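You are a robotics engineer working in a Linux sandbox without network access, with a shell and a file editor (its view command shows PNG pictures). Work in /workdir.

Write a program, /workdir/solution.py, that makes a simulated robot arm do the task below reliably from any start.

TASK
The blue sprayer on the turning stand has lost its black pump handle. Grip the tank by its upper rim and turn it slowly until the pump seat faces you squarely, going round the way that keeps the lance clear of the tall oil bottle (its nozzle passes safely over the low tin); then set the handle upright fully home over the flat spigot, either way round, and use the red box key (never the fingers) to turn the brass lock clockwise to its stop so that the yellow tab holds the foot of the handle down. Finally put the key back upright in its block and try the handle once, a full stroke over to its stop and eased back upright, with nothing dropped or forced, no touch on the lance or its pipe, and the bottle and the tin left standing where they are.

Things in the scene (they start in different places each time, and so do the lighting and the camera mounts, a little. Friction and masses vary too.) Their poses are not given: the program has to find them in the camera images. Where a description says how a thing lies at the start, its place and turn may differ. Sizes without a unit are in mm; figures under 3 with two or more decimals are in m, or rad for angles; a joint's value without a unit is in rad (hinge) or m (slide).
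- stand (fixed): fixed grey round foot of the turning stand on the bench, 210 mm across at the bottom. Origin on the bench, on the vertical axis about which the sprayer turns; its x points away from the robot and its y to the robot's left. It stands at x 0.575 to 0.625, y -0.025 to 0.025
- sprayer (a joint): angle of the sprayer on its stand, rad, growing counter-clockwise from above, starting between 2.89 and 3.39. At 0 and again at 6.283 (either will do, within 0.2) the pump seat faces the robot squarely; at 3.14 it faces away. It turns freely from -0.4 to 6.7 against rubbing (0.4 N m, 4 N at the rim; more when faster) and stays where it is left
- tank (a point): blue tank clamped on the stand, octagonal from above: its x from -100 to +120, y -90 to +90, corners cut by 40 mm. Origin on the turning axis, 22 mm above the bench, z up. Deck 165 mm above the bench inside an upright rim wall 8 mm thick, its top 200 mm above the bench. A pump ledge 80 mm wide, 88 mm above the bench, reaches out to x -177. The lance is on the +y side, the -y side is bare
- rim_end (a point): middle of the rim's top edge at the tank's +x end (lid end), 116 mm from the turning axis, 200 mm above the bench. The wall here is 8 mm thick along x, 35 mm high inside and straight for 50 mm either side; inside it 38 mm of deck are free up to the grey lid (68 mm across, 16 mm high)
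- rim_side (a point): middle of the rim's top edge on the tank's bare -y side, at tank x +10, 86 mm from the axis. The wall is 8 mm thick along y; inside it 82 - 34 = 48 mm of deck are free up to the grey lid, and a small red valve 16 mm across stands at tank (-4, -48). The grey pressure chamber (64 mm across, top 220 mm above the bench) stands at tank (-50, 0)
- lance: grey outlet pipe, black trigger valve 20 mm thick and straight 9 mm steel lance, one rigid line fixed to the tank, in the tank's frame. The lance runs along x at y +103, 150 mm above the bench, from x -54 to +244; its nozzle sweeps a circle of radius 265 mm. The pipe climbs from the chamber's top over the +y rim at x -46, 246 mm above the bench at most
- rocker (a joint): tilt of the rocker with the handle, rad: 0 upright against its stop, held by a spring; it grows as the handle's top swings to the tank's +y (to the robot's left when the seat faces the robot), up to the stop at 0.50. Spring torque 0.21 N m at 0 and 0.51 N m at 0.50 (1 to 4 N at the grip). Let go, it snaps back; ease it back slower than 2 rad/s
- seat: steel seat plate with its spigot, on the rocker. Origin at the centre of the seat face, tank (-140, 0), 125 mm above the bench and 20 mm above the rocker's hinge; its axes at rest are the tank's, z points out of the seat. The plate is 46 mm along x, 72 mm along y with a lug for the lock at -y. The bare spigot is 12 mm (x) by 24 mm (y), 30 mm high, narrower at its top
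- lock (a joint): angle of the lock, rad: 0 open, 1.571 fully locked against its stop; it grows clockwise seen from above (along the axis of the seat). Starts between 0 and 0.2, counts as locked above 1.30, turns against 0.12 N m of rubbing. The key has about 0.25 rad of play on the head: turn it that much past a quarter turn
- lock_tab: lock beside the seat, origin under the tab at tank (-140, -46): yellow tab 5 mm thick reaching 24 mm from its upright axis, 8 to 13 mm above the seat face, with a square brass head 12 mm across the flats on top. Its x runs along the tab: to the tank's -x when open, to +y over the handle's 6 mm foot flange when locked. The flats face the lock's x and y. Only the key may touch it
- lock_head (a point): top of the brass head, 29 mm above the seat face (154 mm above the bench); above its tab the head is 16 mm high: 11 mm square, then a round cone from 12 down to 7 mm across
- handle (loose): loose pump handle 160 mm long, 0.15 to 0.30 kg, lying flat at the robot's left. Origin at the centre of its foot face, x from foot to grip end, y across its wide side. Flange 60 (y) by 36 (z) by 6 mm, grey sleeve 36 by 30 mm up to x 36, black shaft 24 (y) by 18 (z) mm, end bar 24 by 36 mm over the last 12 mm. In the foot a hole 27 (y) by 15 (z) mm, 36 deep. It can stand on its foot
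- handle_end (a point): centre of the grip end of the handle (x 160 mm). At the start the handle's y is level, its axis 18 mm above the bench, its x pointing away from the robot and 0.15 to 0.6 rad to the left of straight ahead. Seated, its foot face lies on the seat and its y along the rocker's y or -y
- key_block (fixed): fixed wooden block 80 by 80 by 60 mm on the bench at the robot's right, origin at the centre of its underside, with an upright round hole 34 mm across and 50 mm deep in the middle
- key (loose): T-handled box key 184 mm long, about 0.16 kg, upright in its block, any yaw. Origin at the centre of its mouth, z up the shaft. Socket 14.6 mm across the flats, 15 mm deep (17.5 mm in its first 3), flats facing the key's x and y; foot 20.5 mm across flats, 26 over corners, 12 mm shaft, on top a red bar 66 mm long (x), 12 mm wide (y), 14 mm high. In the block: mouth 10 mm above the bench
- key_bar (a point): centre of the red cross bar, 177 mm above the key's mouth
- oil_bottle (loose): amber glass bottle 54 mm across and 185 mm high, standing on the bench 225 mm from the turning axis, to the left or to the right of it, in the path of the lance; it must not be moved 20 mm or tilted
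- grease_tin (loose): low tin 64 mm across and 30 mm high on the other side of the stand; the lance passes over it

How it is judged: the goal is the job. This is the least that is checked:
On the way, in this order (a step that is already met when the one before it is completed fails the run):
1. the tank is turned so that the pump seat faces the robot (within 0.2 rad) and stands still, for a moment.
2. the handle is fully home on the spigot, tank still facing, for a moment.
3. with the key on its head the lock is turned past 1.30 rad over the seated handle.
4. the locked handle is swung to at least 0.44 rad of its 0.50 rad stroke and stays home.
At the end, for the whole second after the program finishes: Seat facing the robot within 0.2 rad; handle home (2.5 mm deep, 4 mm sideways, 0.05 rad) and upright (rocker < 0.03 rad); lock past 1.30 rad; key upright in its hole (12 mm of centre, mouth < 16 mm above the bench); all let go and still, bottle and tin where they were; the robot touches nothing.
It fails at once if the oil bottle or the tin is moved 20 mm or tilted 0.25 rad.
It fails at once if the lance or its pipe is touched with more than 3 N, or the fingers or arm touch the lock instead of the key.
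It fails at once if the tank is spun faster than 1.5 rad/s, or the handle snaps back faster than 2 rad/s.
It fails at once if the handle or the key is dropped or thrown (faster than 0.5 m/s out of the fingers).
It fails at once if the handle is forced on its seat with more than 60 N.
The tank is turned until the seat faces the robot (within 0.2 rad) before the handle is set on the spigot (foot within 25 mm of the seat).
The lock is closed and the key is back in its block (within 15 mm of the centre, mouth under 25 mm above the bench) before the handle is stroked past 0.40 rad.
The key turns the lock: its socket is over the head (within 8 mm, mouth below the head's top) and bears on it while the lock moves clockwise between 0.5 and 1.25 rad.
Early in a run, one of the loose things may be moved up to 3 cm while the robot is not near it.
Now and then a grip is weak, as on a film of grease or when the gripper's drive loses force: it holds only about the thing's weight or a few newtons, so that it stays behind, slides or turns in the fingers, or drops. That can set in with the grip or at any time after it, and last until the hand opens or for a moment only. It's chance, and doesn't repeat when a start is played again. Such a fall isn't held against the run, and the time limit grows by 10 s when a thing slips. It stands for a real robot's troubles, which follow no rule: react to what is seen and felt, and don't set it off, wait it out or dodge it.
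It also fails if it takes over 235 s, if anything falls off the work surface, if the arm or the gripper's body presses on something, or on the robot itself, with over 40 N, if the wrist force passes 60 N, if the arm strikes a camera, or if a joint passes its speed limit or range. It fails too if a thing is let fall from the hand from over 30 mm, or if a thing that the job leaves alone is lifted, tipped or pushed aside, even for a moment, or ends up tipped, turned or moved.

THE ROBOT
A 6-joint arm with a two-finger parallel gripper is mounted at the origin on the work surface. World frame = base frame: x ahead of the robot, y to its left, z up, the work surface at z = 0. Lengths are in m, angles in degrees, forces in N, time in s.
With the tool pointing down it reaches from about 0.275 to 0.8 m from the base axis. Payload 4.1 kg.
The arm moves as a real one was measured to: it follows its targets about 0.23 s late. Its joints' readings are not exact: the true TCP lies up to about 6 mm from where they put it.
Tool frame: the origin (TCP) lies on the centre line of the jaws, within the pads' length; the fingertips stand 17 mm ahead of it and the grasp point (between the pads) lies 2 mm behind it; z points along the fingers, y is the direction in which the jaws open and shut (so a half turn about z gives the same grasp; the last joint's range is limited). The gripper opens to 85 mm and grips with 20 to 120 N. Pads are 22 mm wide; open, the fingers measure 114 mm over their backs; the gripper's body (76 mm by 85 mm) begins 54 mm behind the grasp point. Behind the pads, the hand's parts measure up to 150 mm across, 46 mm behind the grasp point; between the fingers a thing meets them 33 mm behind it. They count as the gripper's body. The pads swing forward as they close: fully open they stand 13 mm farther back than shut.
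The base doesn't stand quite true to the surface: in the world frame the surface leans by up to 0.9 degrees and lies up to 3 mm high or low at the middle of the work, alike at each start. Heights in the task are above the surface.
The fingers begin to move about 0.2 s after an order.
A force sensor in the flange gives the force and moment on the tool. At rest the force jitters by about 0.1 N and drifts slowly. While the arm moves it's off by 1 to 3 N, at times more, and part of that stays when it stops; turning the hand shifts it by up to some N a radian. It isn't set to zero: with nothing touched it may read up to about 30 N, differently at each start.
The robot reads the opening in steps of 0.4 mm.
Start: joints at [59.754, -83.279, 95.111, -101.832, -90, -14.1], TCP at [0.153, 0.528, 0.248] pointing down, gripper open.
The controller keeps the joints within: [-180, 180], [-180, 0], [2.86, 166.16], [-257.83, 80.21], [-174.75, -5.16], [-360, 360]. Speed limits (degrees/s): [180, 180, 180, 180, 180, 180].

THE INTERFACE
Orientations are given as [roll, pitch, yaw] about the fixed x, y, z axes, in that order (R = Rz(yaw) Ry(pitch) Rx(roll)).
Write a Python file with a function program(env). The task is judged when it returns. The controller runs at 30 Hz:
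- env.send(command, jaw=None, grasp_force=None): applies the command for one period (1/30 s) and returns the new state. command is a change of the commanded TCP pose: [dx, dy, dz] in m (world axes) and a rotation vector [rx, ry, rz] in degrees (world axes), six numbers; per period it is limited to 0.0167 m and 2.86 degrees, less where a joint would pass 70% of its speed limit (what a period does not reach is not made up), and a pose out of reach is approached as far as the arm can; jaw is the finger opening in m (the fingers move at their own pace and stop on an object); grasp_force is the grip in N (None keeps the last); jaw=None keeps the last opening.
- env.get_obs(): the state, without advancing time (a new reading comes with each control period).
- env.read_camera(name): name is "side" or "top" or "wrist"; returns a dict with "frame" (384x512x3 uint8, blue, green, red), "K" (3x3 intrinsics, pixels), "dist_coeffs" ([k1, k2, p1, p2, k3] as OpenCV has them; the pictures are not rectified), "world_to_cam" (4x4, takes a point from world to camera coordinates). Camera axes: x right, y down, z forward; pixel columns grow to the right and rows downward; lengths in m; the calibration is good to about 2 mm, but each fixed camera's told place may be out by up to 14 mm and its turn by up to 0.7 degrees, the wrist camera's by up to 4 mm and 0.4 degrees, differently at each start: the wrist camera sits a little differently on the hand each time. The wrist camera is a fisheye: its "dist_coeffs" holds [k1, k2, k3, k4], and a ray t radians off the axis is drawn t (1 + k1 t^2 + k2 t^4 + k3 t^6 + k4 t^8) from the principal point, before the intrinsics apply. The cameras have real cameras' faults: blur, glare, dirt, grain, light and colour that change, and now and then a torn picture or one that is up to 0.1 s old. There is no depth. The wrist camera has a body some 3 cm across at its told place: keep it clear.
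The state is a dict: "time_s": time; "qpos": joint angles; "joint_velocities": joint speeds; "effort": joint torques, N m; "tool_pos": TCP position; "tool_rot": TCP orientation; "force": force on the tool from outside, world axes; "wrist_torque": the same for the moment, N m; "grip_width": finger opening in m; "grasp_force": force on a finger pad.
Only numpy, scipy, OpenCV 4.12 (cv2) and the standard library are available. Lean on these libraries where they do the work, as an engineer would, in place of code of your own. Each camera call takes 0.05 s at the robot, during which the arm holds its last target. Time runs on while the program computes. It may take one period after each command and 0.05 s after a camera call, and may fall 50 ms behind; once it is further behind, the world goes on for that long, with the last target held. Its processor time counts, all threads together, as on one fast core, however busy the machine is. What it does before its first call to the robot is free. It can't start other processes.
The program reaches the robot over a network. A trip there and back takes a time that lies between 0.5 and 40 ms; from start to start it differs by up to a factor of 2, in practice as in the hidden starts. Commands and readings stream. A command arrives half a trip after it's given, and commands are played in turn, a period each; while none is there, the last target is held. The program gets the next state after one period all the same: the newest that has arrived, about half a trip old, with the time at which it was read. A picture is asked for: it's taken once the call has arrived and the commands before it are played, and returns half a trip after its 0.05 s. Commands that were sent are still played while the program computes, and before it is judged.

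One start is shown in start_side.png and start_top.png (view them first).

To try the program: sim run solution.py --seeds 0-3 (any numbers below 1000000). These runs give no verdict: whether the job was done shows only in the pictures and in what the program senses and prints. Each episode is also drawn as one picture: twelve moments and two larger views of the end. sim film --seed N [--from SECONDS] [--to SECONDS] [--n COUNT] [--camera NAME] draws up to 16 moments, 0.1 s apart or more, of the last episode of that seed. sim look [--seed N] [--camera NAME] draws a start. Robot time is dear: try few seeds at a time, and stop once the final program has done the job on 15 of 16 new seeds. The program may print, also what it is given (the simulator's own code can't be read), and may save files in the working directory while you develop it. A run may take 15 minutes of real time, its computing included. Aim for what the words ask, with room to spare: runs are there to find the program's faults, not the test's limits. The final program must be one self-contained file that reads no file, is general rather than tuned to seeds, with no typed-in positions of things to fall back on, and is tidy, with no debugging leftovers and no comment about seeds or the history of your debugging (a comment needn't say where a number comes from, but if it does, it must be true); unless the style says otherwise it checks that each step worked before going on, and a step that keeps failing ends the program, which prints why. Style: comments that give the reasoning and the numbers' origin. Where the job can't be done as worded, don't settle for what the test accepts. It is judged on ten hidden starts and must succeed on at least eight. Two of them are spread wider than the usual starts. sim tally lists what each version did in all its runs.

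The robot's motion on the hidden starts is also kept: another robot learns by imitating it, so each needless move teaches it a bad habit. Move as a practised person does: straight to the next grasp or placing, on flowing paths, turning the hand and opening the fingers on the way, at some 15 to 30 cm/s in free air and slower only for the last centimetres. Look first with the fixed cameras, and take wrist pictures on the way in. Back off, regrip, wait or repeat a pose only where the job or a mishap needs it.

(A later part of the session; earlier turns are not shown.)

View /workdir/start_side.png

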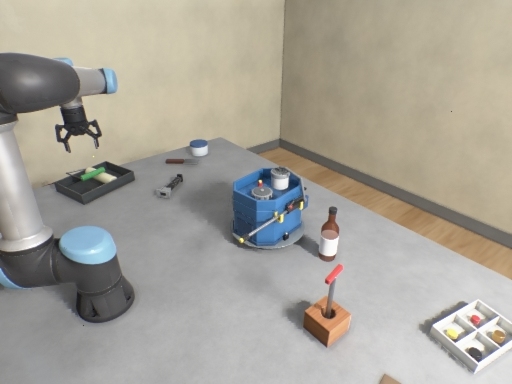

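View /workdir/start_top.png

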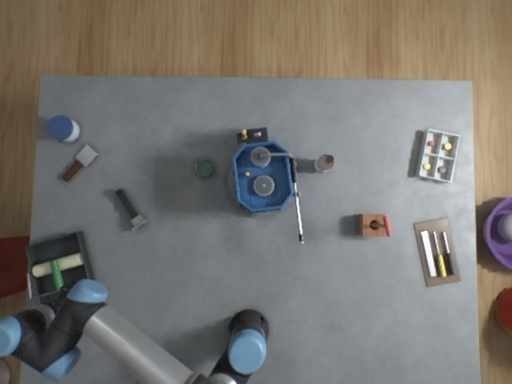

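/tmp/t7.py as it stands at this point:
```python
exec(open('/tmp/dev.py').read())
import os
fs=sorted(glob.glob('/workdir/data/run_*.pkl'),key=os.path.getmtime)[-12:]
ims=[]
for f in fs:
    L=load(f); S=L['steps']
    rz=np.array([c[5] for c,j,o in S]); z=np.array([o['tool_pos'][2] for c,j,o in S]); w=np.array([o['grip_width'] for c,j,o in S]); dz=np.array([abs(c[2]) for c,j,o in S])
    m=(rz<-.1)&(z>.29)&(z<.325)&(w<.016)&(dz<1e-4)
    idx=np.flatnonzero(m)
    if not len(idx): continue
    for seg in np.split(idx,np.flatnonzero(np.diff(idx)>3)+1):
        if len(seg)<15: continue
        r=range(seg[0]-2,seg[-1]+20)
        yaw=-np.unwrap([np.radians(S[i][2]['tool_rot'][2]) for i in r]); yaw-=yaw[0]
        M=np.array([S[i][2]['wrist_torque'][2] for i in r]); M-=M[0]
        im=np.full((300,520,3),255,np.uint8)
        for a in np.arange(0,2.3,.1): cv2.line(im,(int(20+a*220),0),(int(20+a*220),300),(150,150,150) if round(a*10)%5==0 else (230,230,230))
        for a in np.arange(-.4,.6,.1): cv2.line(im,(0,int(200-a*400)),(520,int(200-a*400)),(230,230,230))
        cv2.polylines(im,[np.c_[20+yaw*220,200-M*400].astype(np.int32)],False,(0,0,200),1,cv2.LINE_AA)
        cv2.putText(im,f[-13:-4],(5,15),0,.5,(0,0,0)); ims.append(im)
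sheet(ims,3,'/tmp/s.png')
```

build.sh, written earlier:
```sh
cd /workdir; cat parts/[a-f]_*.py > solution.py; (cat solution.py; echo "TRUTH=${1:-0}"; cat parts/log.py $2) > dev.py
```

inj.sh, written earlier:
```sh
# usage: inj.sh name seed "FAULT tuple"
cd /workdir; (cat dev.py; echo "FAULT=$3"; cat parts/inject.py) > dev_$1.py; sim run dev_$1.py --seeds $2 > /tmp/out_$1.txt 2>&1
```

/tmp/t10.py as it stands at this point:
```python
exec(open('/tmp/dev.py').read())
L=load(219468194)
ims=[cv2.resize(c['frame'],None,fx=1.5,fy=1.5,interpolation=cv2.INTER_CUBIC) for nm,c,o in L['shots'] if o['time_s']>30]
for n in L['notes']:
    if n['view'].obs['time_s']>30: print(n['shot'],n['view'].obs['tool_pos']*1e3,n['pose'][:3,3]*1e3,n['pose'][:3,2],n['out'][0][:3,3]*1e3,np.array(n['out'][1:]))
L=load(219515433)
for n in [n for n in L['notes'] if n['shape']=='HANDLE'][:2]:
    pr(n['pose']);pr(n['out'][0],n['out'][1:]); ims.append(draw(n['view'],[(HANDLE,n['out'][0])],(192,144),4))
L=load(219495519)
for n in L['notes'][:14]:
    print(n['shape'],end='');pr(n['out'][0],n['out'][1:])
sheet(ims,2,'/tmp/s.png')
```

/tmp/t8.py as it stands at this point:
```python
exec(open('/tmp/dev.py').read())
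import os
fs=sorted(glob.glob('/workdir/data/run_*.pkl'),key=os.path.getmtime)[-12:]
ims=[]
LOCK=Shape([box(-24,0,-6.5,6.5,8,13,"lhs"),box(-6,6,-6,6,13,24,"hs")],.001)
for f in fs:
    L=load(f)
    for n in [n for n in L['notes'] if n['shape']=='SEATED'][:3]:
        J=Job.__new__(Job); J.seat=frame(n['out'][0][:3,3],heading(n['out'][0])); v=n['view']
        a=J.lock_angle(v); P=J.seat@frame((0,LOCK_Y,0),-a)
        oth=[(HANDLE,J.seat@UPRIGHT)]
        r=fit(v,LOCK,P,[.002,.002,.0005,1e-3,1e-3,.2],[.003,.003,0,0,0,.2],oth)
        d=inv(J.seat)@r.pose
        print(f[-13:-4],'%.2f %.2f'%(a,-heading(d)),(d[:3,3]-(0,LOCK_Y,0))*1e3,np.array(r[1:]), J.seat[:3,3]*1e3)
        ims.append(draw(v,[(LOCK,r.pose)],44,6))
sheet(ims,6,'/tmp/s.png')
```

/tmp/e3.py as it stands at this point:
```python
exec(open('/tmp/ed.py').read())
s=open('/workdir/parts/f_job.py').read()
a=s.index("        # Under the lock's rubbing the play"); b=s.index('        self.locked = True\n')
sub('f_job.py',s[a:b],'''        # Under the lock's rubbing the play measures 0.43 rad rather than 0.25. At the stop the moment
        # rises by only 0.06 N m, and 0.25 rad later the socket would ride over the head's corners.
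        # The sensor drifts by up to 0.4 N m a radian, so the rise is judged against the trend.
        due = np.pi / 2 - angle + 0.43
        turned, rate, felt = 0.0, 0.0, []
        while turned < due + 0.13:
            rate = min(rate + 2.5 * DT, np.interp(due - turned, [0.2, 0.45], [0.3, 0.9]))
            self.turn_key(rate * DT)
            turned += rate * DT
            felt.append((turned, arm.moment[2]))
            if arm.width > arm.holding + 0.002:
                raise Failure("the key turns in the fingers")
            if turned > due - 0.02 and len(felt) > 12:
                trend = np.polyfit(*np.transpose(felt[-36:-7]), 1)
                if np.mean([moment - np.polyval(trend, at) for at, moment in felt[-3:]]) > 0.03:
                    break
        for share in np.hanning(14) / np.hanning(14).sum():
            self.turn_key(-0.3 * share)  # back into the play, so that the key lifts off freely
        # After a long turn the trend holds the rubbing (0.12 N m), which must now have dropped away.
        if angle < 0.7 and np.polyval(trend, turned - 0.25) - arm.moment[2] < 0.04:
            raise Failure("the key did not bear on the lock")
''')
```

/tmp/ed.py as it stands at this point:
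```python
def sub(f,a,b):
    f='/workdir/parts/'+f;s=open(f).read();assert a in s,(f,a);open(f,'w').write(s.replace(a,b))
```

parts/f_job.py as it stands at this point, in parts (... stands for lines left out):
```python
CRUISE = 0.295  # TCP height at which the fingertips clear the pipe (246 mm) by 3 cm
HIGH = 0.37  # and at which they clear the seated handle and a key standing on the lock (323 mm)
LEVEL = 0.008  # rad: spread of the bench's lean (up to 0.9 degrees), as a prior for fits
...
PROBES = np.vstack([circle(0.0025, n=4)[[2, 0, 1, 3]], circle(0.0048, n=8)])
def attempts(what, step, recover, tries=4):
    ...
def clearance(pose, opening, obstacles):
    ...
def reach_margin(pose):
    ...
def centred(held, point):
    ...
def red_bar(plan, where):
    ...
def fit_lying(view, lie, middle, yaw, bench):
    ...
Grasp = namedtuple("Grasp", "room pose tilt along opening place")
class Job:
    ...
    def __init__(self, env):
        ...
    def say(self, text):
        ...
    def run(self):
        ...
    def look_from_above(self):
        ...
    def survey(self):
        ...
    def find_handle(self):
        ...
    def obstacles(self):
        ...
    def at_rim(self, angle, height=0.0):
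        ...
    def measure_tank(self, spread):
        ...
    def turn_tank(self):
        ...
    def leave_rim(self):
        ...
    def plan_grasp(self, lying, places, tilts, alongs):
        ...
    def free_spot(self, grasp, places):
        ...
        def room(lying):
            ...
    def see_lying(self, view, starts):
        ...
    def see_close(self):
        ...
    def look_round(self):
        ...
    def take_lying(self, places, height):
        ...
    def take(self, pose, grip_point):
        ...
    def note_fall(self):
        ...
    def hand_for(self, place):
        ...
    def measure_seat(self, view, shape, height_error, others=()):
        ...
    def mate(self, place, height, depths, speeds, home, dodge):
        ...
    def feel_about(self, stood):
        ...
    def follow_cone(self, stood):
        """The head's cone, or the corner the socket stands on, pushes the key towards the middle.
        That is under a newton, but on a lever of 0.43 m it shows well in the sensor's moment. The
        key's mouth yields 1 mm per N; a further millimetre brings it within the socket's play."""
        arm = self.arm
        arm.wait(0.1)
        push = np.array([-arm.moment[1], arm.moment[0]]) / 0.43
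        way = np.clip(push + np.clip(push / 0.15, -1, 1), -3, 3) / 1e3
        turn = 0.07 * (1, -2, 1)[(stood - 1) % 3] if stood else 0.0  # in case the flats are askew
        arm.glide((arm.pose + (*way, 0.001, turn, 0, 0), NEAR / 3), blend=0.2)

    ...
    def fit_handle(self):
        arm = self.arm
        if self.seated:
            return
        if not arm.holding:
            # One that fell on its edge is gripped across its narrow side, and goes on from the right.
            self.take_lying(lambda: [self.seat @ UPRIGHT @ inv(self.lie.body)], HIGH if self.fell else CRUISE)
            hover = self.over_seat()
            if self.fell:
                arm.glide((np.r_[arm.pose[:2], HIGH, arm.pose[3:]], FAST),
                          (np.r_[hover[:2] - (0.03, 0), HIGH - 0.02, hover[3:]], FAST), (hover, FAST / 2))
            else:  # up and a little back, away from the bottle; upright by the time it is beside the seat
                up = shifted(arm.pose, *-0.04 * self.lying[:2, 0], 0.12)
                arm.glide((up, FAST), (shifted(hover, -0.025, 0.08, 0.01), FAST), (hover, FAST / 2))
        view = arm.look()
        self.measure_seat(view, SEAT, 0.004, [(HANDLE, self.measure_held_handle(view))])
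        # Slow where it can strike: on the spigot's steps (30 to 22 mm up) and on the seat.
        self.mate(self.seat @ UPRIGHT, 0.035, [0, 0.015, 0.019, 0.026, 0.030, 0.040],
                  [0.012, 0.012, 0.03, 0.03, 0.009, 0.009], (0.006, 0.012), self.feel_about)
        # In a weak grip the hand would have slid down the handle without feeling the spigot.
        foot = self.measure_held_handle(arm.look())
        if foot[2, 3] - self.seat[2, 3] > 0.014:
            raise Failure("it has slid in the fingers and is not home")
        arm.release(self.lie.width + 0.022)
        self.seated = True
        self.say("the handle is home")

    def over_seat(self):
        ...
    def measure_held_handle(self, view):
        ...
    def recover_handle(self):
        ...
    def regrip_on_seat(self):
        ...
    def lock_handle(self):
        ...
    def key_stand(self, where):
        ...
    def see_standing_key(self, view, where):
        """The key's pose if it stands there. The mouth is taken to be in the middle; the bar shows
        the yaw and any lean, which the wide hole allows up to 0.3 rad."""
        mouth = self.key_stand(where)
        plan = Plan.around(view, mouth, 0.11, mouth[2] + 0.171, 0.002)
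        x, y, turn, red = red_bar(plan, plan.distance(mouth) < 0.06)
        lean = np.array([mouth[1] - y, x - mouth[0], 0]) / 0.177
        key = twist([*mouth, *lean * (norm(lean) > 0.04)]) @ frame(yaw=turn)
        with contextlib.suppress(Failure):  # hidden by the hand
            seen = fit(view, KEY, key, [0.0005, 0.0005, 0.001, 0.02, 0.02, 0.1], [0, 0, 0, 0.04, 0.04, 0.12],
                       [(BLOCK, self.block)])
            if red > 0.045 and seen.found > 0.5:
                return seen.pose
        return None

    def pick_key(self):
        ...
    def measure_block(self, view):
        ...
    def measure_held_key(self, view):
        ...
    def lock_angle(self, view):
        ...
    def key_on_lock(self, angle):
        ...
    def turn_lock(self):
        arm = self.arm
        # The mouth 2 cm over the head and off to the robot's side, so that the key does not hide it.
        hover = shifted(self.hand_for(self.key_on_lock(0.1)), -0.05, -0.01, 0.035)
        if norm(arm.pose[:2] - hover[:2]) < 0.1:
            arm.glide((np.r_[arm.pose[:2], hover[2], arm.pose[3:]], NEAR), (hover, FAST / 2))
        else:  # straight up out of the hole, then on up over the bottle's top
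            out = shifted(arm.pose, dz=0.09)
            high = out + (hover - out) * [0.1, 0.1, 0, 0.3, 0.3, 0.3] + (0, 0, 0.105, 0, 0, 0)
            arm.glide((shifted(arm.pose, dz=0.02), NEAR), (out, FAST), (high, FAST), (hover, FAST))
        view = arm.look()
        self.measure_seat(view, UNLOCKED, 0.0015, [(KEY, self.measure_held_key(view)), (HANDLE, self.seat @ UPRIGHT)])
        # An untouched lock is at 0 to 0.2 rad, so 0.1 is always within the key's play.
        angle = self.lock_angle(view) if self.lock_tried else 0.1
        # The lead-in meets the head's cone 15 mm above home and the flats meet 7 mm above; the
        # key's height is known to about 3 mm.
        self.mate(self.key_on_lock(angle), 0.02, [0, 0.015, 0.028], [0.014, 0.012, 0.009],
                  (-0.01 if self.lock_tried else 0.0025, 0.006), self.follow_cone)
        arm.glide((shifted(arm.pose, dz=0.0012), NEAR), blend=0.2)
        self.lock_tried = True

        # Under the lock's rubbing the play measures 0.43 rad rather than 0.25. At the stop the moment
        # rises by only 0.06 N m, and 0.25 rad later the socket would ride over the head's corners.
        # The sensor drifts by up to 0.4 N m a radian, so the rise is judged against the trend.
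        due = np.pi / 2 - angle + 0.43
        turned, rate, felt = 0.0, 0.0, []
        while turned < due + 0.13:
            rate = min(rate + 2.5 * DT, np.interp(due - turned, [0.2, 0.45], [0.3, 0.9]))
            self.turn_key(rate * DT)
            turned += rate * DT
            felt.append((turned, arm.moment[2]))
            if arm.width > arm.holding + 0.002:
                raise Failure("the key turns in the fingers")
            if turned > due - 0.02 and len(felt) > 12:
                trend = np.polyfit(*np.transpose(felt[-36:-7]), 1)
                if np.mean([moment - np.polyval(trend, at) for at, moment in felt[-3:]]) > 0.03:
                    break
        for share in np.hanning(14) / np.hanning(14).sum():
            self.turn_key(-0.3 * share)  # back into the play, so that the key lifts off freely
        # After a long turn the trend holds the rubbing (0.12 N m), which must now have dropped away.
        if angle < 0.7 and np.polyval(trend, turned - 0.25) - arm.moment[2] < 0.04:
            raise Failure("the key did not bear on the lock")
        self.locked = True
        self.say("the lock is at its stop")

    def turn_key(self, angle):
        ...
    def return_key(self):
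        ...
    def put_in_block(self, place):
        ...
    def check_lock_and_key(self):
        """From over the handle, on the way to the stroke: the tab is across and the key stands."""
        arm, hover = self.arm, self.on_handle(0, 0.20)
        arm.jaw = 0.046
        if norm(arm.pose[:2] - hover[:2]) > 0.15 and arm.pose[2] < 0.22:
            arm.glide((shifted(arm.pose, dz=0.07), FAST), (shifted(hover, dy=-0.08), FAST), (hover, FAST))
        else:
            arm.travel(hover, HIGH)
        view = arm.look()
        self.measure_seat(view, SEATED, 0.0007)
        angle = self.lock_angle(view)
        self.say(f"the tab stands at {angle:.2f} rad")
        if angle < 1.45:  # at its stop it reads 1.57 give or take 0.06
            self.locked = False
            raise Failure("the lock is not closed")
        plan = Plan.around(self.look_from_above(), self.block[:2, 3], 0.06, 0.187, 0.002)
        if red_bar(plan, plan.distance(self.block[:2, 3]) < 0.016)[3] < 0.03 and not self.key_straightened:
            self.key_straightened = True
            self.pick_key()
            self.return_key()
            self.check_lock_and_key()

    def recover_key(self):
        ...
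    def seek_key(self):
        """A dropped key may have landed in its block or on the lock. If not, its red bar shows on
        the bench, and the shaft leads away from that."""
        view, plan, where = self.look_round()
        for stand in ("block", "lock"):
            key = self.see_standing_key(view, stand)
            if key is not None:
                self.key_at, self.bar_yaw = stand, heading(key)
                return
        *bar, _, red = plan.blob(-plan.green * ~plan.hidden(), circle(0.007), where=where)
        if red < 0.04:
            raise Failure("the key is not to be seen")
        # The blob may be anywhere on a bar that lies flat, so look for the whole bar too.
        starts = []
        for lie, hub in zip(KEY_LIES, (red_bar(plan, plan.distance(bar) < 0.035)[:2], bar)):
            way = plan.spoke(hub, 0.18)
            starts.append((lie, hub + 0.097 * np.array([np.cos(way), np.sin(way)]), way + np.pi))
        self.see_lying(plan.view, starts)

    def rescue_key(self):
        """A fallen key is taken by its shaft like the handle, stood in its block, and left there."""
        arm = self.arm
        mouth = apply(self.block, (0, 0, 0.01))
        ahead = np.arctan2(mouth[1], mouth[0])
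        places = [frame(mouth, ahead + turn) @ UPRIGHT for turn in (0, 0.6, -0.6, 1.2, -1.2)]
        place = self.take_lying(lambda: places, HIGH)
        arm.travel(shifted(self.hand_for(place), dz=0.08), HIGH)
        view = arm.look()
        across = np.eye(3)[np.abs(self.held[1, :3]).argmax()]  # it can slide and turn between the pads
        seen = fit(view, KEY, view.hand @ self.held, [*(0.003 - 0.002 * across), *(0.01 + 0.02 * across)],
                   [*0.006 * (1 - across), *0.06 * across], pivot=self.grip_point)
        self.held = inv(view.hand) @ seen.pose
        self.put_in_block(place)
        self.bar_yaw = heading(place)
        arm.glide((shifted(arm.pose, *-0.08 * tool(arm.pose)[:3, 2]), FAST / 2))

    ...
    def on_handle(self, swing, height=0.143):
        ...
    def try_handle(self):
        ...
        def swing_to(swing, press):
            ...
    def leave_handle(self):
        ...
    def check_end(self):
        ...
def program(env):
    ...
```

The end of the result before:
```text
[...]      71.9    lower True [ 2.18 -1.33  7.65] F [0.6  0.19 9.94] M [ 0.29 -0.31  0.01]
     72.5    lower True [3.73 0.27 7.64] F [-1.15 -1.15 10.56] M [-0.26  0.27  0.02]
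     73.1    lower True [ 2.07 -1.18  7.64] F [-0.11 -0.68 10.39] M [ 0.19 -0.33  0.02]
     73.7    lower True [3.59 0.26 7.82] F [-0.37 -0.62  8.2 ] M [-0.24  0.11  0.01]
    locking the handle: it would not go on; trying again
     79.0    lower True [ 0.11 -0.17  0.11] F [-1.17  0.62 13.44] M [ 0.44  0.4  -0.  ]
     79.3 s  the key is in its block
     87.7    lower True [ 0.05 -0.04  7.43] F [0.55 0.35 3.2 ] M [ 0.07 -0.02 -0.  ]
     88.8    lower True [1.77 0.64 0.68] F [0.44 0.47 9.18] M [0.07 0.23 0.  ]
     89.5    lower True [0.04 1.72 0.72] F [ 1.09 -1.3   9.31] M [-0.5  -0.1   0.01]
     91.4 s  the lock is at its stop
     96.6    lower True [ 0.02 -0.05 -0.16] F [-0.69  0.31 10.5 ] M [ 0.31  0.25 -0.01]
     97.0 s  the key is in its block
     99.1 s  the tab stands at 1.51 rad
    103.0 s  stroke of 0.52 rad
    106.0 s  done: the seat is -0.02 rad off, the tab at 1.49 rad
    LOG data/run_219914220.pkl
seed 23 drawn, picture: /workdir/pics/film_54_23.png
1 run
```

```bash
cd /workdir && sed -i 's/200-M\*400/200-(M-np.polyval(np.polyfit(yaw,M,1),yaw)+.2*yaw\/2)*800/; s/\[-12:\]/[-12:]/' /tmp/t7.py && sed -i 's/(M-np.polyval(np.polyfit(yaw,M,1),yaw)+.2\*yaw\/2)/(M-np.polyval(np.polyfit(yaw[len(yaw)\/\/3:-25],M[len(yaw)\/\/3:-25],1),yaw)+.1)/' /tmp/t7.py && python3 /tmp/t7.py 2>/dev/null; cp /tmp/s.png /tmp/s1.png
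cat > /tmp/t10.py <<'E'
exec(open('/tmp/dev.py').read())
L=load(219819878); ims=[]
for n in L['notes']:
    if 30<n['view'].obs['time_s']<50:
        print(n['shot'],n['shape'],n['view'].obs['tool_pos']*1e3,n['pose'][:3,3]*1e3,n['pose'][:3,2],n['out'][0][:3,3]*1e3,np.array(n['out'][1:]))
        try: ims.append(draw(n['view'],[(globals()[n['shape']],n['out'][0])],(170,128),3))
        except Exception: pass
sheet(ims,3,'/tmp/s.png')
E
python3 /tmp/t10.py
```

View /tmp/s1.png

View /tmp/s.png

```text
9 KEY [387.59 -50.67 370.  ] [ 446.21 -357.31   12.06] [0.3  0.14 0.94] [ 446.54 -356.92   11.89] [0.21 0.18]
9 KEY [387.59 -50.67 370.  ] [436.95 -38.99 141.87] [-0.23  0.21  0.95] [437.03 -38.97 141.93] [0.76 0.38]
9 KEY [387.59 -50.67 370.  ] [234.26 152.36  13.67] [ 0.94 -0.34 -0.02] [251.62 142.79  13.19] [0.32 0.22]
9 KEY [387.59 -50.67 370.  ] [249.84  52.5   13.67] [0.96 0.24 0.13] [245.31  56.28  13.23] [0.27 0.17]
10 KEY [387.63  99.23 370.  ] [ 446.21 -357.31   12.06] [ 0.25 -0.21  0.94] [ 446.11 -357.06   11.43] [0.24 0.17]
10 KEY [387.63  99.23 370.  ] [436.95 -38.99 141.87] [ 0.27 -0.09  0.96] [437.52 -38.27 141.88] [0.65 0.37]
11 KEY [436.96 -38.85 381.86] [436.95 -38.99 141.87] [-0.16  0.19  0.97] [436.86 -38.61 141.9 ] [0.62 0.34]
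12 KEY [ 387.64 -200.63  370.02] [ 446.21 -357.31   12.06] [0.12 0.27 0.96] [ 446.09 -357.71   12.19] [0.31 0.21]
12 KEY [ 387.64 -200.63  370.02] [436.95 -38.99 141.87] [-0.21 -0.21  0.95] [436.92 -39.34 141.56] [0.68 0.39]
13 KEY [436.96 -39.05 381.9 ] [436.95 -38.99 141.87] [-0.15  0.09  0.99] [436.76 -39.07 141.91] [0.52 0.3 ]
14 KEY [436.96 -38.98 381.87] [436.95 -38.99 141.87] [-0.15  0.09  0.99] [436.93 -39.21 141.66] [0.58 0.31]
```

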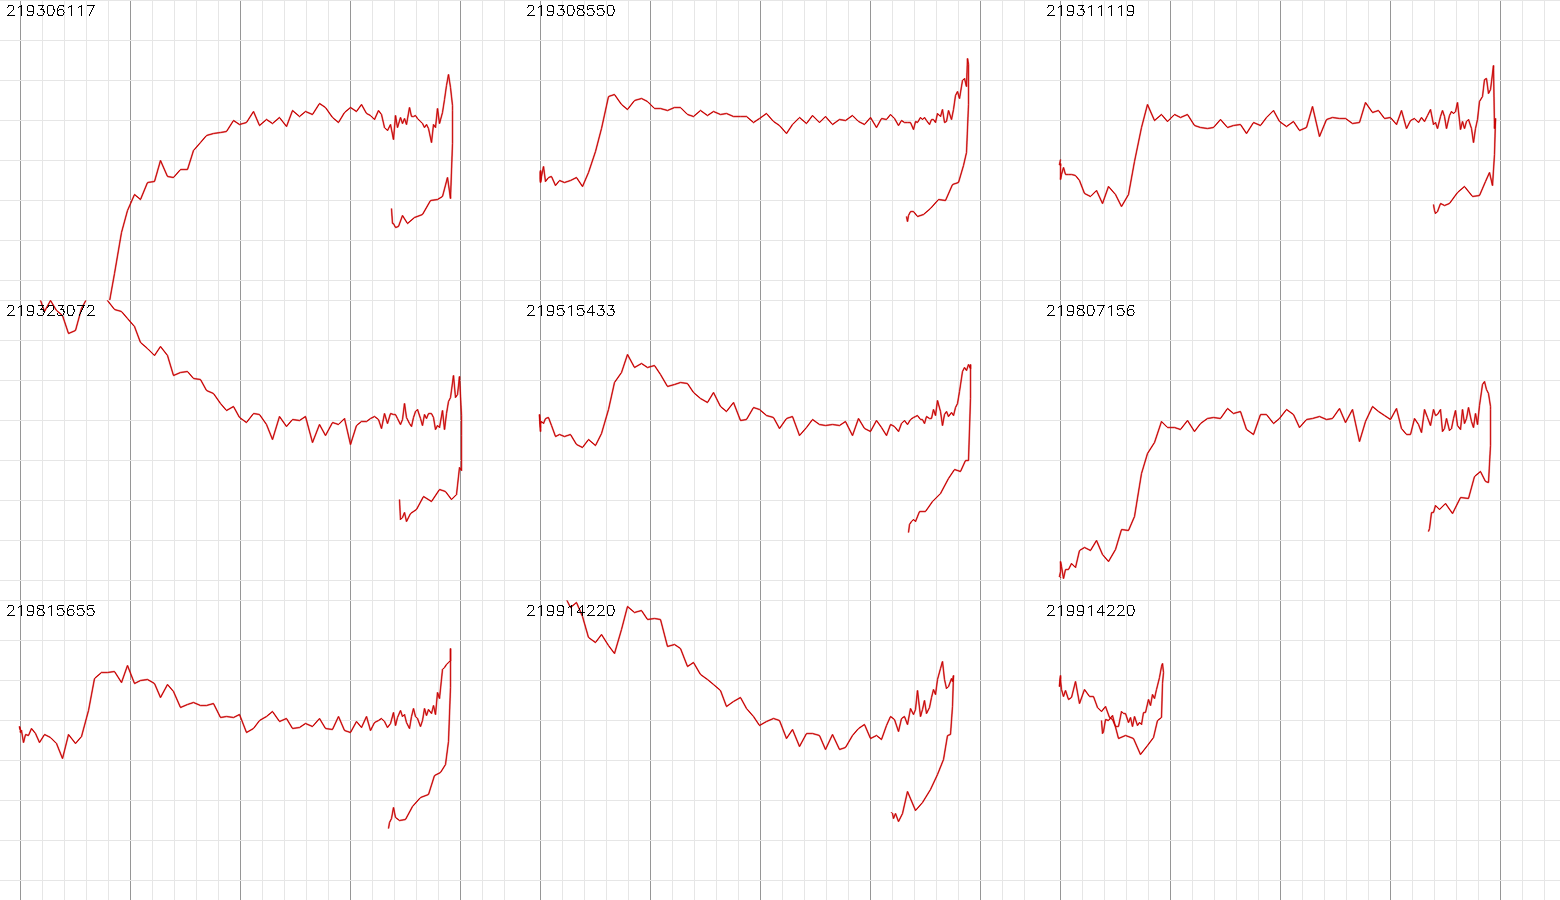

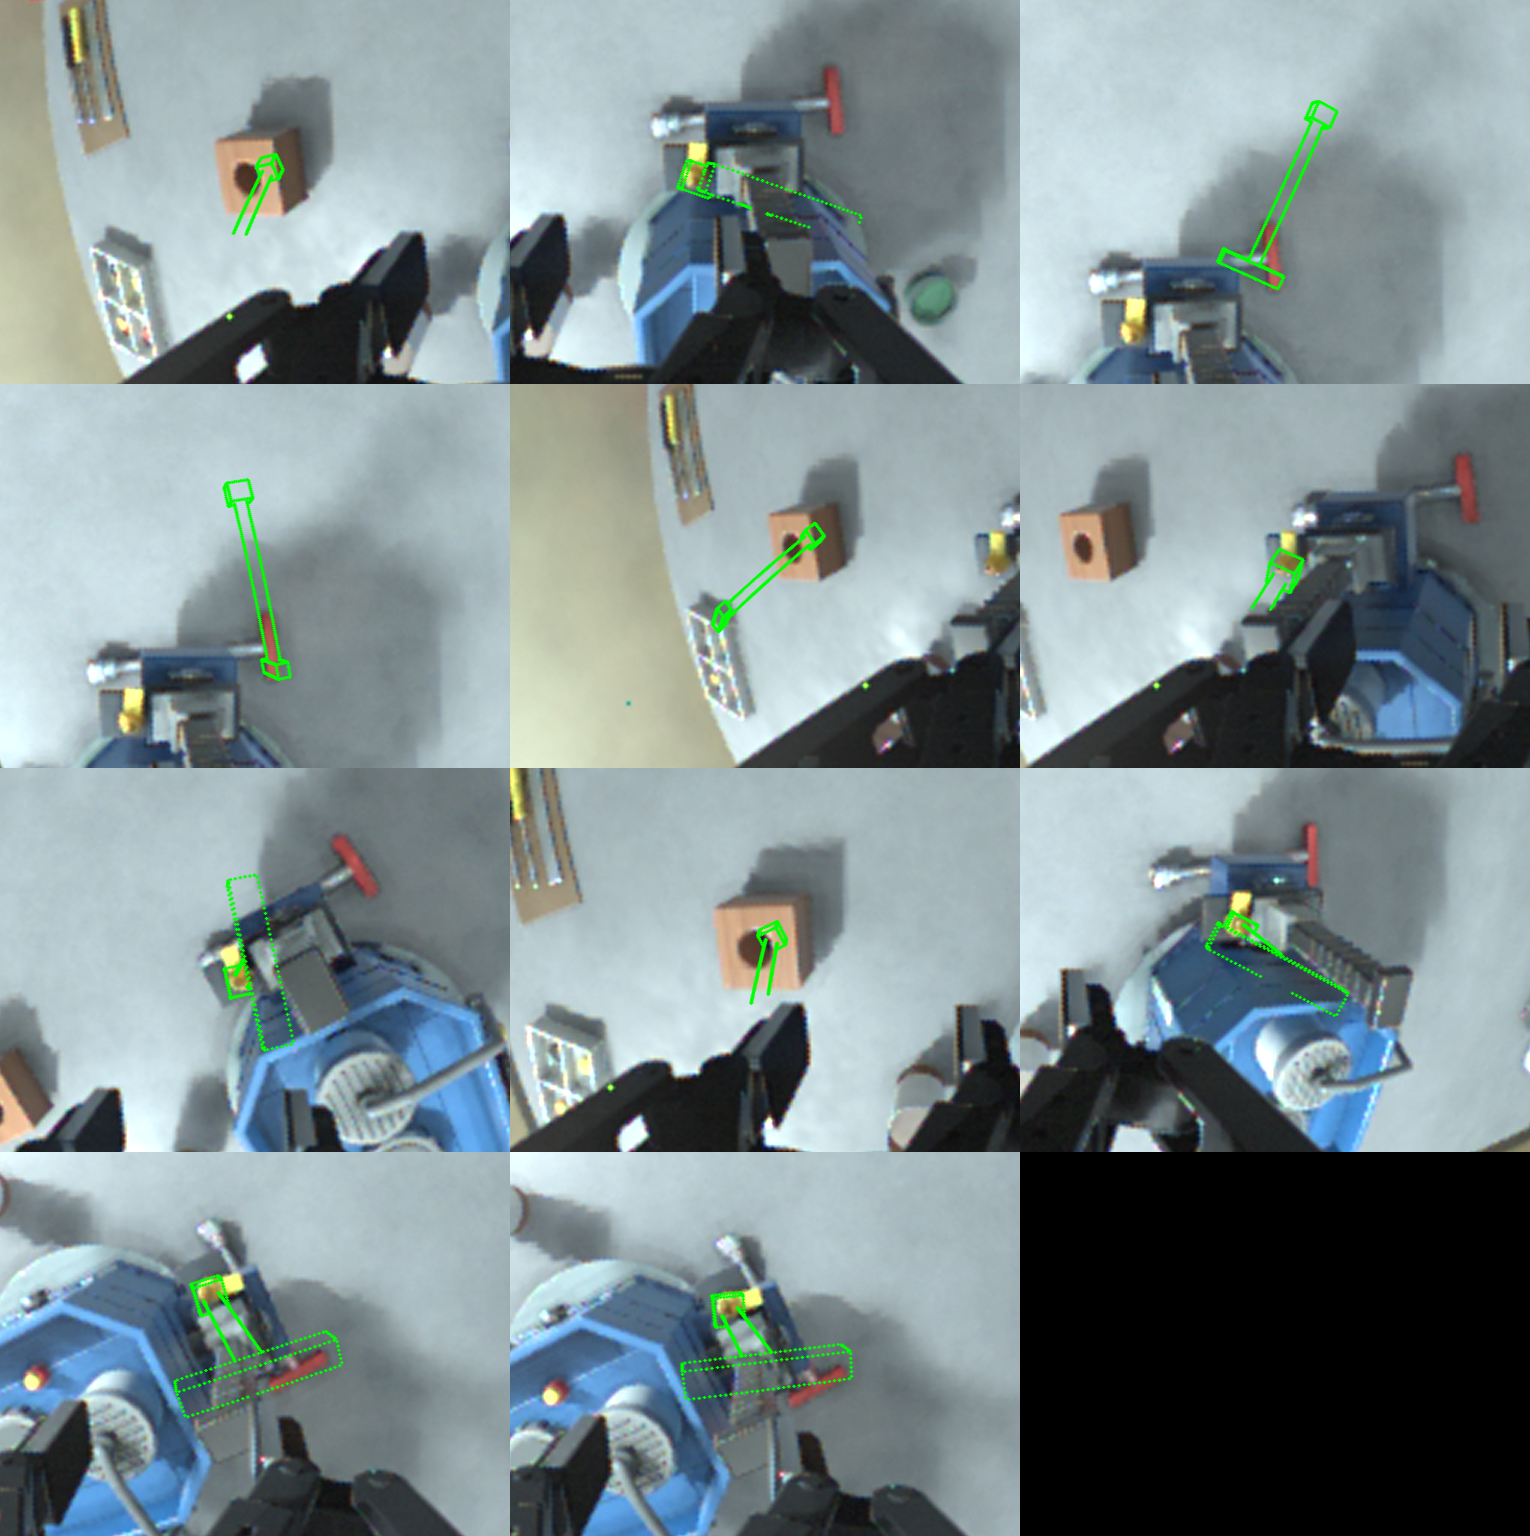

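```bash
cd /workdir && cat > /tmp/t11.py <<'E'
exec(open('/tmp/dev.py').read())
import os
fs=sorted(glob.glob('/workdir/data/run_*.pkl'),key=os.path.getmtime)[-24:]
for f in fs:
    L=load(f)
    for n in L['notes']:
        if n['shape']=='KEY' and n['sigma'][0]==.0005:
            v=n['view'];P=n['out'][0]
            plan=Plan.around(v,P[:3,3],.11,P[2,3]+.171,.002)
            red=red_bar(plan,plan.distance(P[:3,3])<.06)[3]
            b,g,r=np.log(v.sample(v.project(apply(P,np.linspace((-.027,0,.18),(.027,0,.18),7)))[None])[0]+8).T
            print(f[-13:-4],'%.3f %.2f lean %.2f'%(red,n['out'][1],np.arccos(P[2,2])),(b+r)/2-g)
E
python3 /tmp/t11.py
```

```text
218489265 0.358 0.91 lean 0.01 [0.38 0.38 0.38 0.39 0.4  0.41 0.4 ]
218491186 0.216 0.84 lean 0.00 [0.27 0.27 0.26 0.26 0.26 0.26 0.26]
218496471 0.320 0.95 lean 0.01 [0.38 0.4  0.39 0.39 0.4  0.39 0.38]
218518541 0.371 0.70 lean 0.01 [0.4  0.39 0.37 0.37 0.37 0.39 0.4 ]
218641435 0.366 0.79 lean 0.00 [0.38 0.41 0.4  0.42 0.43 0.44 0.44]
218642618 0.332 0.80 lean 0.01 [0.35 0.37 0.37 0.38 0.41 0.42 0.44]
218656445 0.345 0.95 lean 0.01 [0.39 0.4  0.4  0.41 0.42 0.42 0.42]
218682471 0.335 0.91 lean 0.00 [0.37 0.38 0.4  0.4  0.41 0.4  0.39]
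218784177 0.302 0.82 lean 0.00 [0.37 0.36 0.36 0.36 0.37 0.39 0.4 ]
218784177 0.307 0.85 lean 0.01 [0.37 0.36 0.36 0.36 0.38 0.41 0.4 ]
218801451 0.372 0.99 lean 0.01 [0.43 0.43 0.44 0.44 0.43 0.42 0.41]
218801451 0.375 0.96 lean 0.01 [0.42 0.42 0.43 0.43 0.43 0.43 0.43]
219306117 0.283 0.78 lean 0.01 [0.34 0.34 0.34 0.33 0.34 0.31 0.22]
219308550 0.328 0.97 lean 0.00 [0.38 0.37 0.36 0.36 0.38 0.39 0.37]
219311119 0.303 0.82 lean 0.00 [0.37 0.36 0.36 0.36 0.37 0.39 0.39]
219323072 0.365 0.79 lean 0.00 [0.38 0.39 0.41 0.42 0.43 0.44 0.44]
219468194 0.283 0.91 lean 0.00 [0.37 0.37 0.36 0.35 0.37 0.4  0.39]
219495519 0.300 0.94 lean 0.00 [0.31 0.31 0.32 0.33 0.34 0.33 0.32]
219515433 0.353 0.86 lean 0.00 [0.41 0.42 0.42 0.41 0.42 0.42 0.42]
219807156 0.278 0.94 lean 0.01 [0.33 0.33 0.33 0.31 0.32 0.37 0.45]
219815655 0.351 0.87 lean 0.00 [0.42 0.42 0.42 0.4  0.42 0.42 0.41]
219819878 0.286 0.89 lean 0.00 [0.4  0.4  0.37 0.36 0.36 0.36 0.38]
219819878 0.031 0.21 lean 0.39 [-0.03 -0.04 -0.03 -0.03 -0.04 -0.04 -0.07]
219819878 0.037 0.76 lean 0.34 [-0.05 -0.04 -0.05 -0.01 -0.    0.06  0.01]
219819878 0.027 0.24 lean 0.33 [-0.07 -0.06 -0.05 -0.04 -0.04 -0.04 -0.03]
219819878 0.056 0.65 lean 0.30 [-0.04 -0.02  0.    0.03  0.06  0.14  0.01]
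219819878 0.030 0.62 lean 0.24 [-0.01 -0.02 -0.01 -0.08 -0.02  0.05 -0.03]
219819878 0.048 0.31 lean 0.27 [-0.04 -0.04 -0.05  0.04  0.01  0.02 -0.06]
219819878 0.046 0.68 lean 0.34 [ 0.05 -0.02 -0.01 -0.04  0.01 -0.   -0.01]
219819878 0.074 0.52 lean 0.16 [ 0.22  0.22  0.02  0.06 -0.04 -0.01  0.01]
219819878 0.069 0.58 lean 0.15 [-0.01 -0.03 -0.01 -0.04 -0.01  0.08  0.03]
219819878 0.069 0.52 lean 0.16 [ 0.19  0.16  0.02  0.04 -0.06 -0.04  0.01]
219819878 0.067 0.59 lean 0.15 [-0.01 -0.01 -0.01 -0.05  0.01  0.08  0.04]
219819878 0.069 0.60 lean 0.15 [-0.   -0.02 -0.02 -0.06  0.    0.06  0.06]
219914220 0.300 0.95 lean 0.00 [0.33 0.33 0.34 0.33 0.32 0.31 0.32]
219914220 0.173 0.93 lean 0.01 [0.11 0.15 0.16 0.17 0.17 0.2  0.2 ]
219914220 0.305 0.95 lean 0.01 [0.33 0.34 0.33 0.33 0.32 0.32 0.36]
219914220 0.226 0.93 lean 0.02 [0.19 0.19 0.19 0.27 0.39 0.38 0.32]
219914220 0.231 0.87 lean 0.02 [0.24 0.25 0.35 0.36 0.3  0.23 0.23]
```

```bash
cd /workdir && cat > /tmp/e6.py <<'E'
exec(open('/tmp/ed.py').read())
def between(f,a,b):
    s=open('/workdir/parts/'+f).read(); i=s.index(a); return s[i:s.index(b,i)]
sub('f_job.py','if red > 0.045 and seen.found > 0.5:','if red > 0.1 and seen.found > 0.5:  # a true bar scores 0.17 to 0.38')
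sub('f_job.py',between('f_job.py','        # The blob may be anywhere','    def rescue_key'),'''        # A bar on its end is no more than that blob; one that lies flat has the shaft to either side.
        *middle, yaw, _ = red_bar(plan, plan.distance(bar) < 0.035)
        ways = [(KEY_ON_END, bar, plan.spoke(bar, 0.18)),
                (KEY_FLAT, middle, yaw + np.pi / 2), (KEY_FLAT, middle, yaw - np.pi / 2)]
        self.see_lying(plan.view, [(lie, hub + 0.097 * np.array([np.cos(way), np.sin(way)]), way + np.pi)
                                   for lie, hub, way in ways])

''')
sub('f_job.py','''        self.measure_seat(view, UNLOCKED, 0.0015, [(KEY, self.measure_held_key(view)), (HANDLE, self.seat @ UPRIGHT)])
''','''        in_front = [(KEY, self.measure_held_key(view)), (HANDLE, self.seat @ UPRIGHT)]
        self.measure_seat(view, SEATED if self.lock_tried else UNLOCKED, 0.0015, in_front[:2 - self.lock_tried])
''')
sub('f_job.py','''        due = np.pi / 2 - angle + 0.43
''','''        due = heading(inv(self.key_on_lock(np.pi / 2)) @ tool(arm.pose) @ self.held) + 0.43
''')
sub('f_job.py','turned > due - 0.02 and','turned > due + 0.04 and')
sub('f_job.py','''        # The sensor drifts by up to 0.4 N m a radian, so the rise is judged against the trend.
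''','''        # The sensor drifts by up to 0.4 N m a radian, so the rise is judged against the trend, and
        # only once it is due.
''')
sub('f_job.py','''        turn = 0.07 * (1, -2, 1)[(stood - 1) % 3] if stood else 0.0  # in case the flats are askew''','''        turn = 0.045 * stood * (-1) ** stood  # ever wider to and fro, in case the flats are askew''')
sub('f_job.py','if angle < 1.45:  # at its stop it reads 1.57 give or take 0.06','if angle < 1.42:  # at its stop it reads 1.57 give or take 0.08')
sub('f_job.py','''        # Slow where it can strike: on the spigot's steps (30 to 22 mm up) and on the seat.
        self.mate(self.seat @ UPRIGHT, 0.035,''','''        # Feeling for the walls in trials put the middle of the play this far from where pictures do.
        home = self.seat @ frame((-0.0008, 0.0006, 0)) @ UPRIGHT
        # Slow where it can strike: on the spigot's steps (30 to 22 mm up) and on the seat.
        self.mate(home, 0.035,''')
E
python3 /tmp/e6.py; sh build.sh
sh inj.sh a 24 "(.024,3.4,False,.35,.016,1)" & sh inj.sh b 25 "(.024,5.3,False,.35,.006,1)" & sh inj.sh c 26 "(.012,1.2,False,.35,.012,1)" & sh inj.sh d 27 "(.012,6.3,False,.6,.012,0)" & wait; cat /tmp/out_[abcd].txt
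```

```text
seed 24: stopped at 21.02 s: the force at the wrist passed 60 N (21.02 s, 0.66 s of it while the program computed)
  peaks (forces smoothed over 0.04 s; joint_speed as a share of its limit): {'wrist_N': 62.5, 'joint_speed': 0.5}
  printed:
     11.1 s  the seat faces the robot, -0.01 rad off
          plan room 0.058 tilt 45 along 0.090 open 0.046 [359.58 403.82  18.  ] 0.34 0.024 0.008
          plan room 0.058 tilt 45 along 0.090 open 0.046 [357.17 406.13  22.46] 0.35 0.024 0.008
     20.1 INJECT [388.51 -78.75 277.53]
    LOG data/run_220056704.pkl
seed 24 drawn, picture: /workdir/pics/film_59_24.png
1 run
seed 25: ran (77.31 s, 0.84 s of it while the program computed)
  peaks (forces smoothed over 0.04 s; joint_speed as a share of its limit): {'wrist_N': 21.42, 'joint_speed': 0.5}
  printed:
     10.8 s  the seat faces the robot, -0.00 rad off
          plan room 0.025 tilt 45 along 0.090 open 0.046 [371.58 250.16  18.  ] 0.58 0.024 0.008
          plan room 0.028 tilt 45 along 0.090 open 0.046 [374.52 246.7   22.53] 0.62 0.024 0.008
     21.1 INJECT [408.15  60.19 241.97]
     21.8    lower True [ 0.32 -0.02 18.3 ] F [-2.6  -0.05 18.08] M [ 0.21 -2.6   0.01]
     23.2    lower True [ 1.33  0.23 18.58] F [-5.04 -0.96  9.25] M [-0.07 -0.66 -0.19]
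     24.4    lower True [-1.43  0.3  18.58] F [ 1.17 -0.76 12.99] M [ 0.06 -2.72 -0.15]
     25.6    lower True [ 0.37  2.33 18.68] F [-1.22 -1.45  8.62] M [-0.28 -1.34 -0.31]
     27.2    lower True [-0.23  2.39 18.66] F [ 0.39 -0.44 10.62] M [ 0.09 -1.86 -0.07]
     28.7    lower True [-1.54  2.28 18.57] F [ 1.51 -0.09 13.49] M [ 0.07 -2.81 -0.13]
     30.3    lower True [-1.33  0.86 18.57] F [ 1.42 -0.88 13.05] M [-0.07 -2.72 -0.23]
     31.9    lower True [-0.74  0.48 18.48] F [-0.33 -0.95 14.24] M [-0.13 -2.64 -0.23]
     33.4    lower True [ 1.12  1.64 18.55] F [-4.2  -1.1  11.35] M [-0.06 -1.06 -0.21]
     35.0    lower True [ 1.3   1.7  18.53] F [-6.65 -0.42 12.63] M [ 0.08 -0.9  -0.09]
     36.5    lower True [ 0.15  2.67 18.61] F [-0.68 -0.44 11.89] M [ 0.04 -2.04 -0.11]
     38.1    lower True [ 0.18  2.65 18.62] F [-0.49 -0.59 10.66] M [ 0.02 -1.83 -0.12]
     39.6    lower True [-1.61  1.08 18.7 ] F [ 2.24  0.01 10.52] M [ 0.06 -2.45 -0.13]
    fitting the handle: it would not go on; trying again
     42.5    lower True [ 0.07  0.   28.43] F [-0.8  -0.35  7.76] M [ 0.05 -1.19  0.05]
     45.2    lower True [-2.26  0.02  3.21] F [0.35 0.49 8.4 ] M [ 0.13 -1.6   0.09]
     45.8 s  the handle is home
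     56.4    lower True [ 0.13 -0.05 -2.22] F [-1.31 -0.1  11.67] M [0.05 0.39 0.  ]
     60.2 s  the lock is at its stop
     66.0    lower True [ 0.08 -0.07 -0.47] F [-0.    1.41 11.74] M [0.38 0.09 0.  ]
     66.3 s  the key is in its block
     68.9 s  the tab stands at 1.61 rad
     72.8 s  stroke of 0.52 rad
     75.9 s  done: the seat is +0.02 rad off, the tab at 1.54 rad
    LOG data/run_220182770.pkl
seed 25 drawn, picture: /workdir/pics/film_58_25.png
1 run
seed 26: ran (87.44 s, 1.48 s of it while the program computed)
  peaks (forces smoothed over 0.04 s; joint_speed as a share of its limit): {'wrist_N': 21.53, 'joint_speed': 0.48}
  printed:
     11.3 s  the seat faces the robot, -0.00 rad off
          plan room 0.064 tilt 45 along 0.090 open 0.046 [343.79 332.65  18.  ] 0.50 0.024 0.008
          plan room 0.064 tilt 45 along 0.090 open 0.046 [340.74 327.68  22.08] 0.51 0.024 0.008
     23.4    lower True [ 0.11 -0.05  2.66] F [-0.72  0.84  8.22] M [ 0.04 -1.23  0.11]
     24.0 s  the handle is home
     29.8 INJECT [ 485.47 -388.56  351.35]
    locking the handle: it slipped out of the fingers; trying again
          plan room -0.016 tilt 22 along 0.095 open 0.034 [ 453.22 -289.08   13.1 ] 1.96 0.012 0.005
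          plan room 0.034 tilt 0 along 0.070 open 0.034 [ 453.22 -289.08   13.1 ] 1.96 0.012 0.005
          plan room 0.038 tilt 0 along 0.070 open 0.034 [ 446.76 -291.08   14.03] 1.90 0.012 0.005
          plan room 0.028 tilt 30 along 0.115 open 0.034 [ 433.54 -261.6    14.03] 2.60 0.012 0.005
          plan room 0.026 tilt 30 along 0.115 open 0.034 [ 427.24 -268.65   13.57] 2.53 0.012 0.005
     53.5    lower True [ 0.11 -0.04 -2.22] F [-0.41  1.17  9.27] M [-1.02 -1.4   0.09]
     53.9 s  the key is in its block
     65.1    lower True [ 0.06  0.02 10.3 ] F [0.07 0.15 8.67] M [ 0.28  0.16 -0.  ]
     66.3    lower True [-1.43  1.64  3.37] F [-0.88 -0.05 12.17] M [0.08 0.3  0.  ]
     66.9    lower True [-3.19  2.94  3.37] F [ 0.88  0.35 10.85] M [-0.01 -0.33  0.01]
     70.9 s  the lock is at its stop
     76.3    lower True [ 0.02 -0.03  0.2 ] F [-0.39  0.73  9.44] M [0.31 0.2  0.01]
     76.7 s  the key is in its block
     78.9 s  the tab stands at 1.56 rad
     82.9 s  stroke of 0.52 rad
     85.9 s  done: the seat is -0.00 rad off, the tab at 1.56 rad
    LOG data/run_220200069.pkl
seed 26 drawn, picture: /workdir/pics/film_60_26.png
1 run
seed 27: ran (74.41 s, 0.59 s of it while the program computed)
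  peaks (forces smoothed over 0.04 s; joint_speed as a share of its limit): {'wrist_N': 25.31, 'joint_speed': 0.5}
  printed:
     11.2 s  the seat faces the robot, -0.01 rad off
          plan room 0.054 tilt 45 along 0.090 open 0.046 [496.08 186.82  18.  ] 0.34 0.024 0.008
          plan room 0.054 tilt 45 along 0.090 open 0.046 [494.22 191.64  21.69] 0.33 0.024 0.008
     22.8    lower True [ 0.08 -0.01  3.48] F [-2.42  1.8   9.33] M [ 0.4  -1.03  0.32]
     23.4 s  the handle is home
     32.2    lower True [ 0.06  0.02 14.71] F [0.03 0.45 8.46] M [0.35 0.13 0.  ]
     32.8    lower True [-1.26  1.85 14.54] F [0.52 0.09 8.35] M [0.06 0.04 0.01]
     34.0    lower True [0.76 1.85 7.72] F [-0.63  0.43 12.91] M [0.19 0.25 0.  ]
     34.1 INJECT [ 384.72 -160.21  317.89]
     35.0    lower True [-1.03  3.52  2.99] F [ 0.61  0.6  10.54] M [ 0.18  0.08 -0.01]
     35.6    lower True [-2.14  4.88  3.25] F [ 0.97 -0.5   7.58] M [-0.14 -0.07  0.  ]
     39.5 s  the lock is at its stop
     43.4    lower True [ 0.12 -0.12 45.76] F [ 1.6   0.41 16.8 ] M [ 0.24 -0.45 -0.01]
     44.5    lower True [-2.17 -0.27 46.19] F [ 1.65  1.02 16.18] M [ 0.29 -0.5  -0.  ]
     47.4    lower True [ 2.66 -0.2  -0.1 ] F [0.2  0.23 8.44] M [ 0.17 -0.05  0.  ]
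     47.8 s  the key is in its block
     50.1 s  the tab stands at 1.56 rad
     59.2    lower True [ 0.07 -0.07 46.72] F [ 1.13  1.01 14.34] M [ 0.25 -0.13 -0.02]
     60.3    lower True [-2.3  -0.21 47.02] F [ 1.19  0.38 16.47] M [ 0.31 -0.13 -0.01]
     63.4    lower True [ 2.62 -0.14 -1.36] F [-0.32  0.87  8.89] M [0.3  0.12 0.  ]
     63.8 s  the key is in its block
     66.0 s  the tab stands at 1.53 rad
     70.0 s  stroke of 0.52 rad
     73.0 s  done: the seat is -0.03 rad off, the tab at 1.54 rad
    LOG data/run_220186330.pkl
seed 27 drawn, picture: /workdir/pics/film_57_27.png
1 run
```

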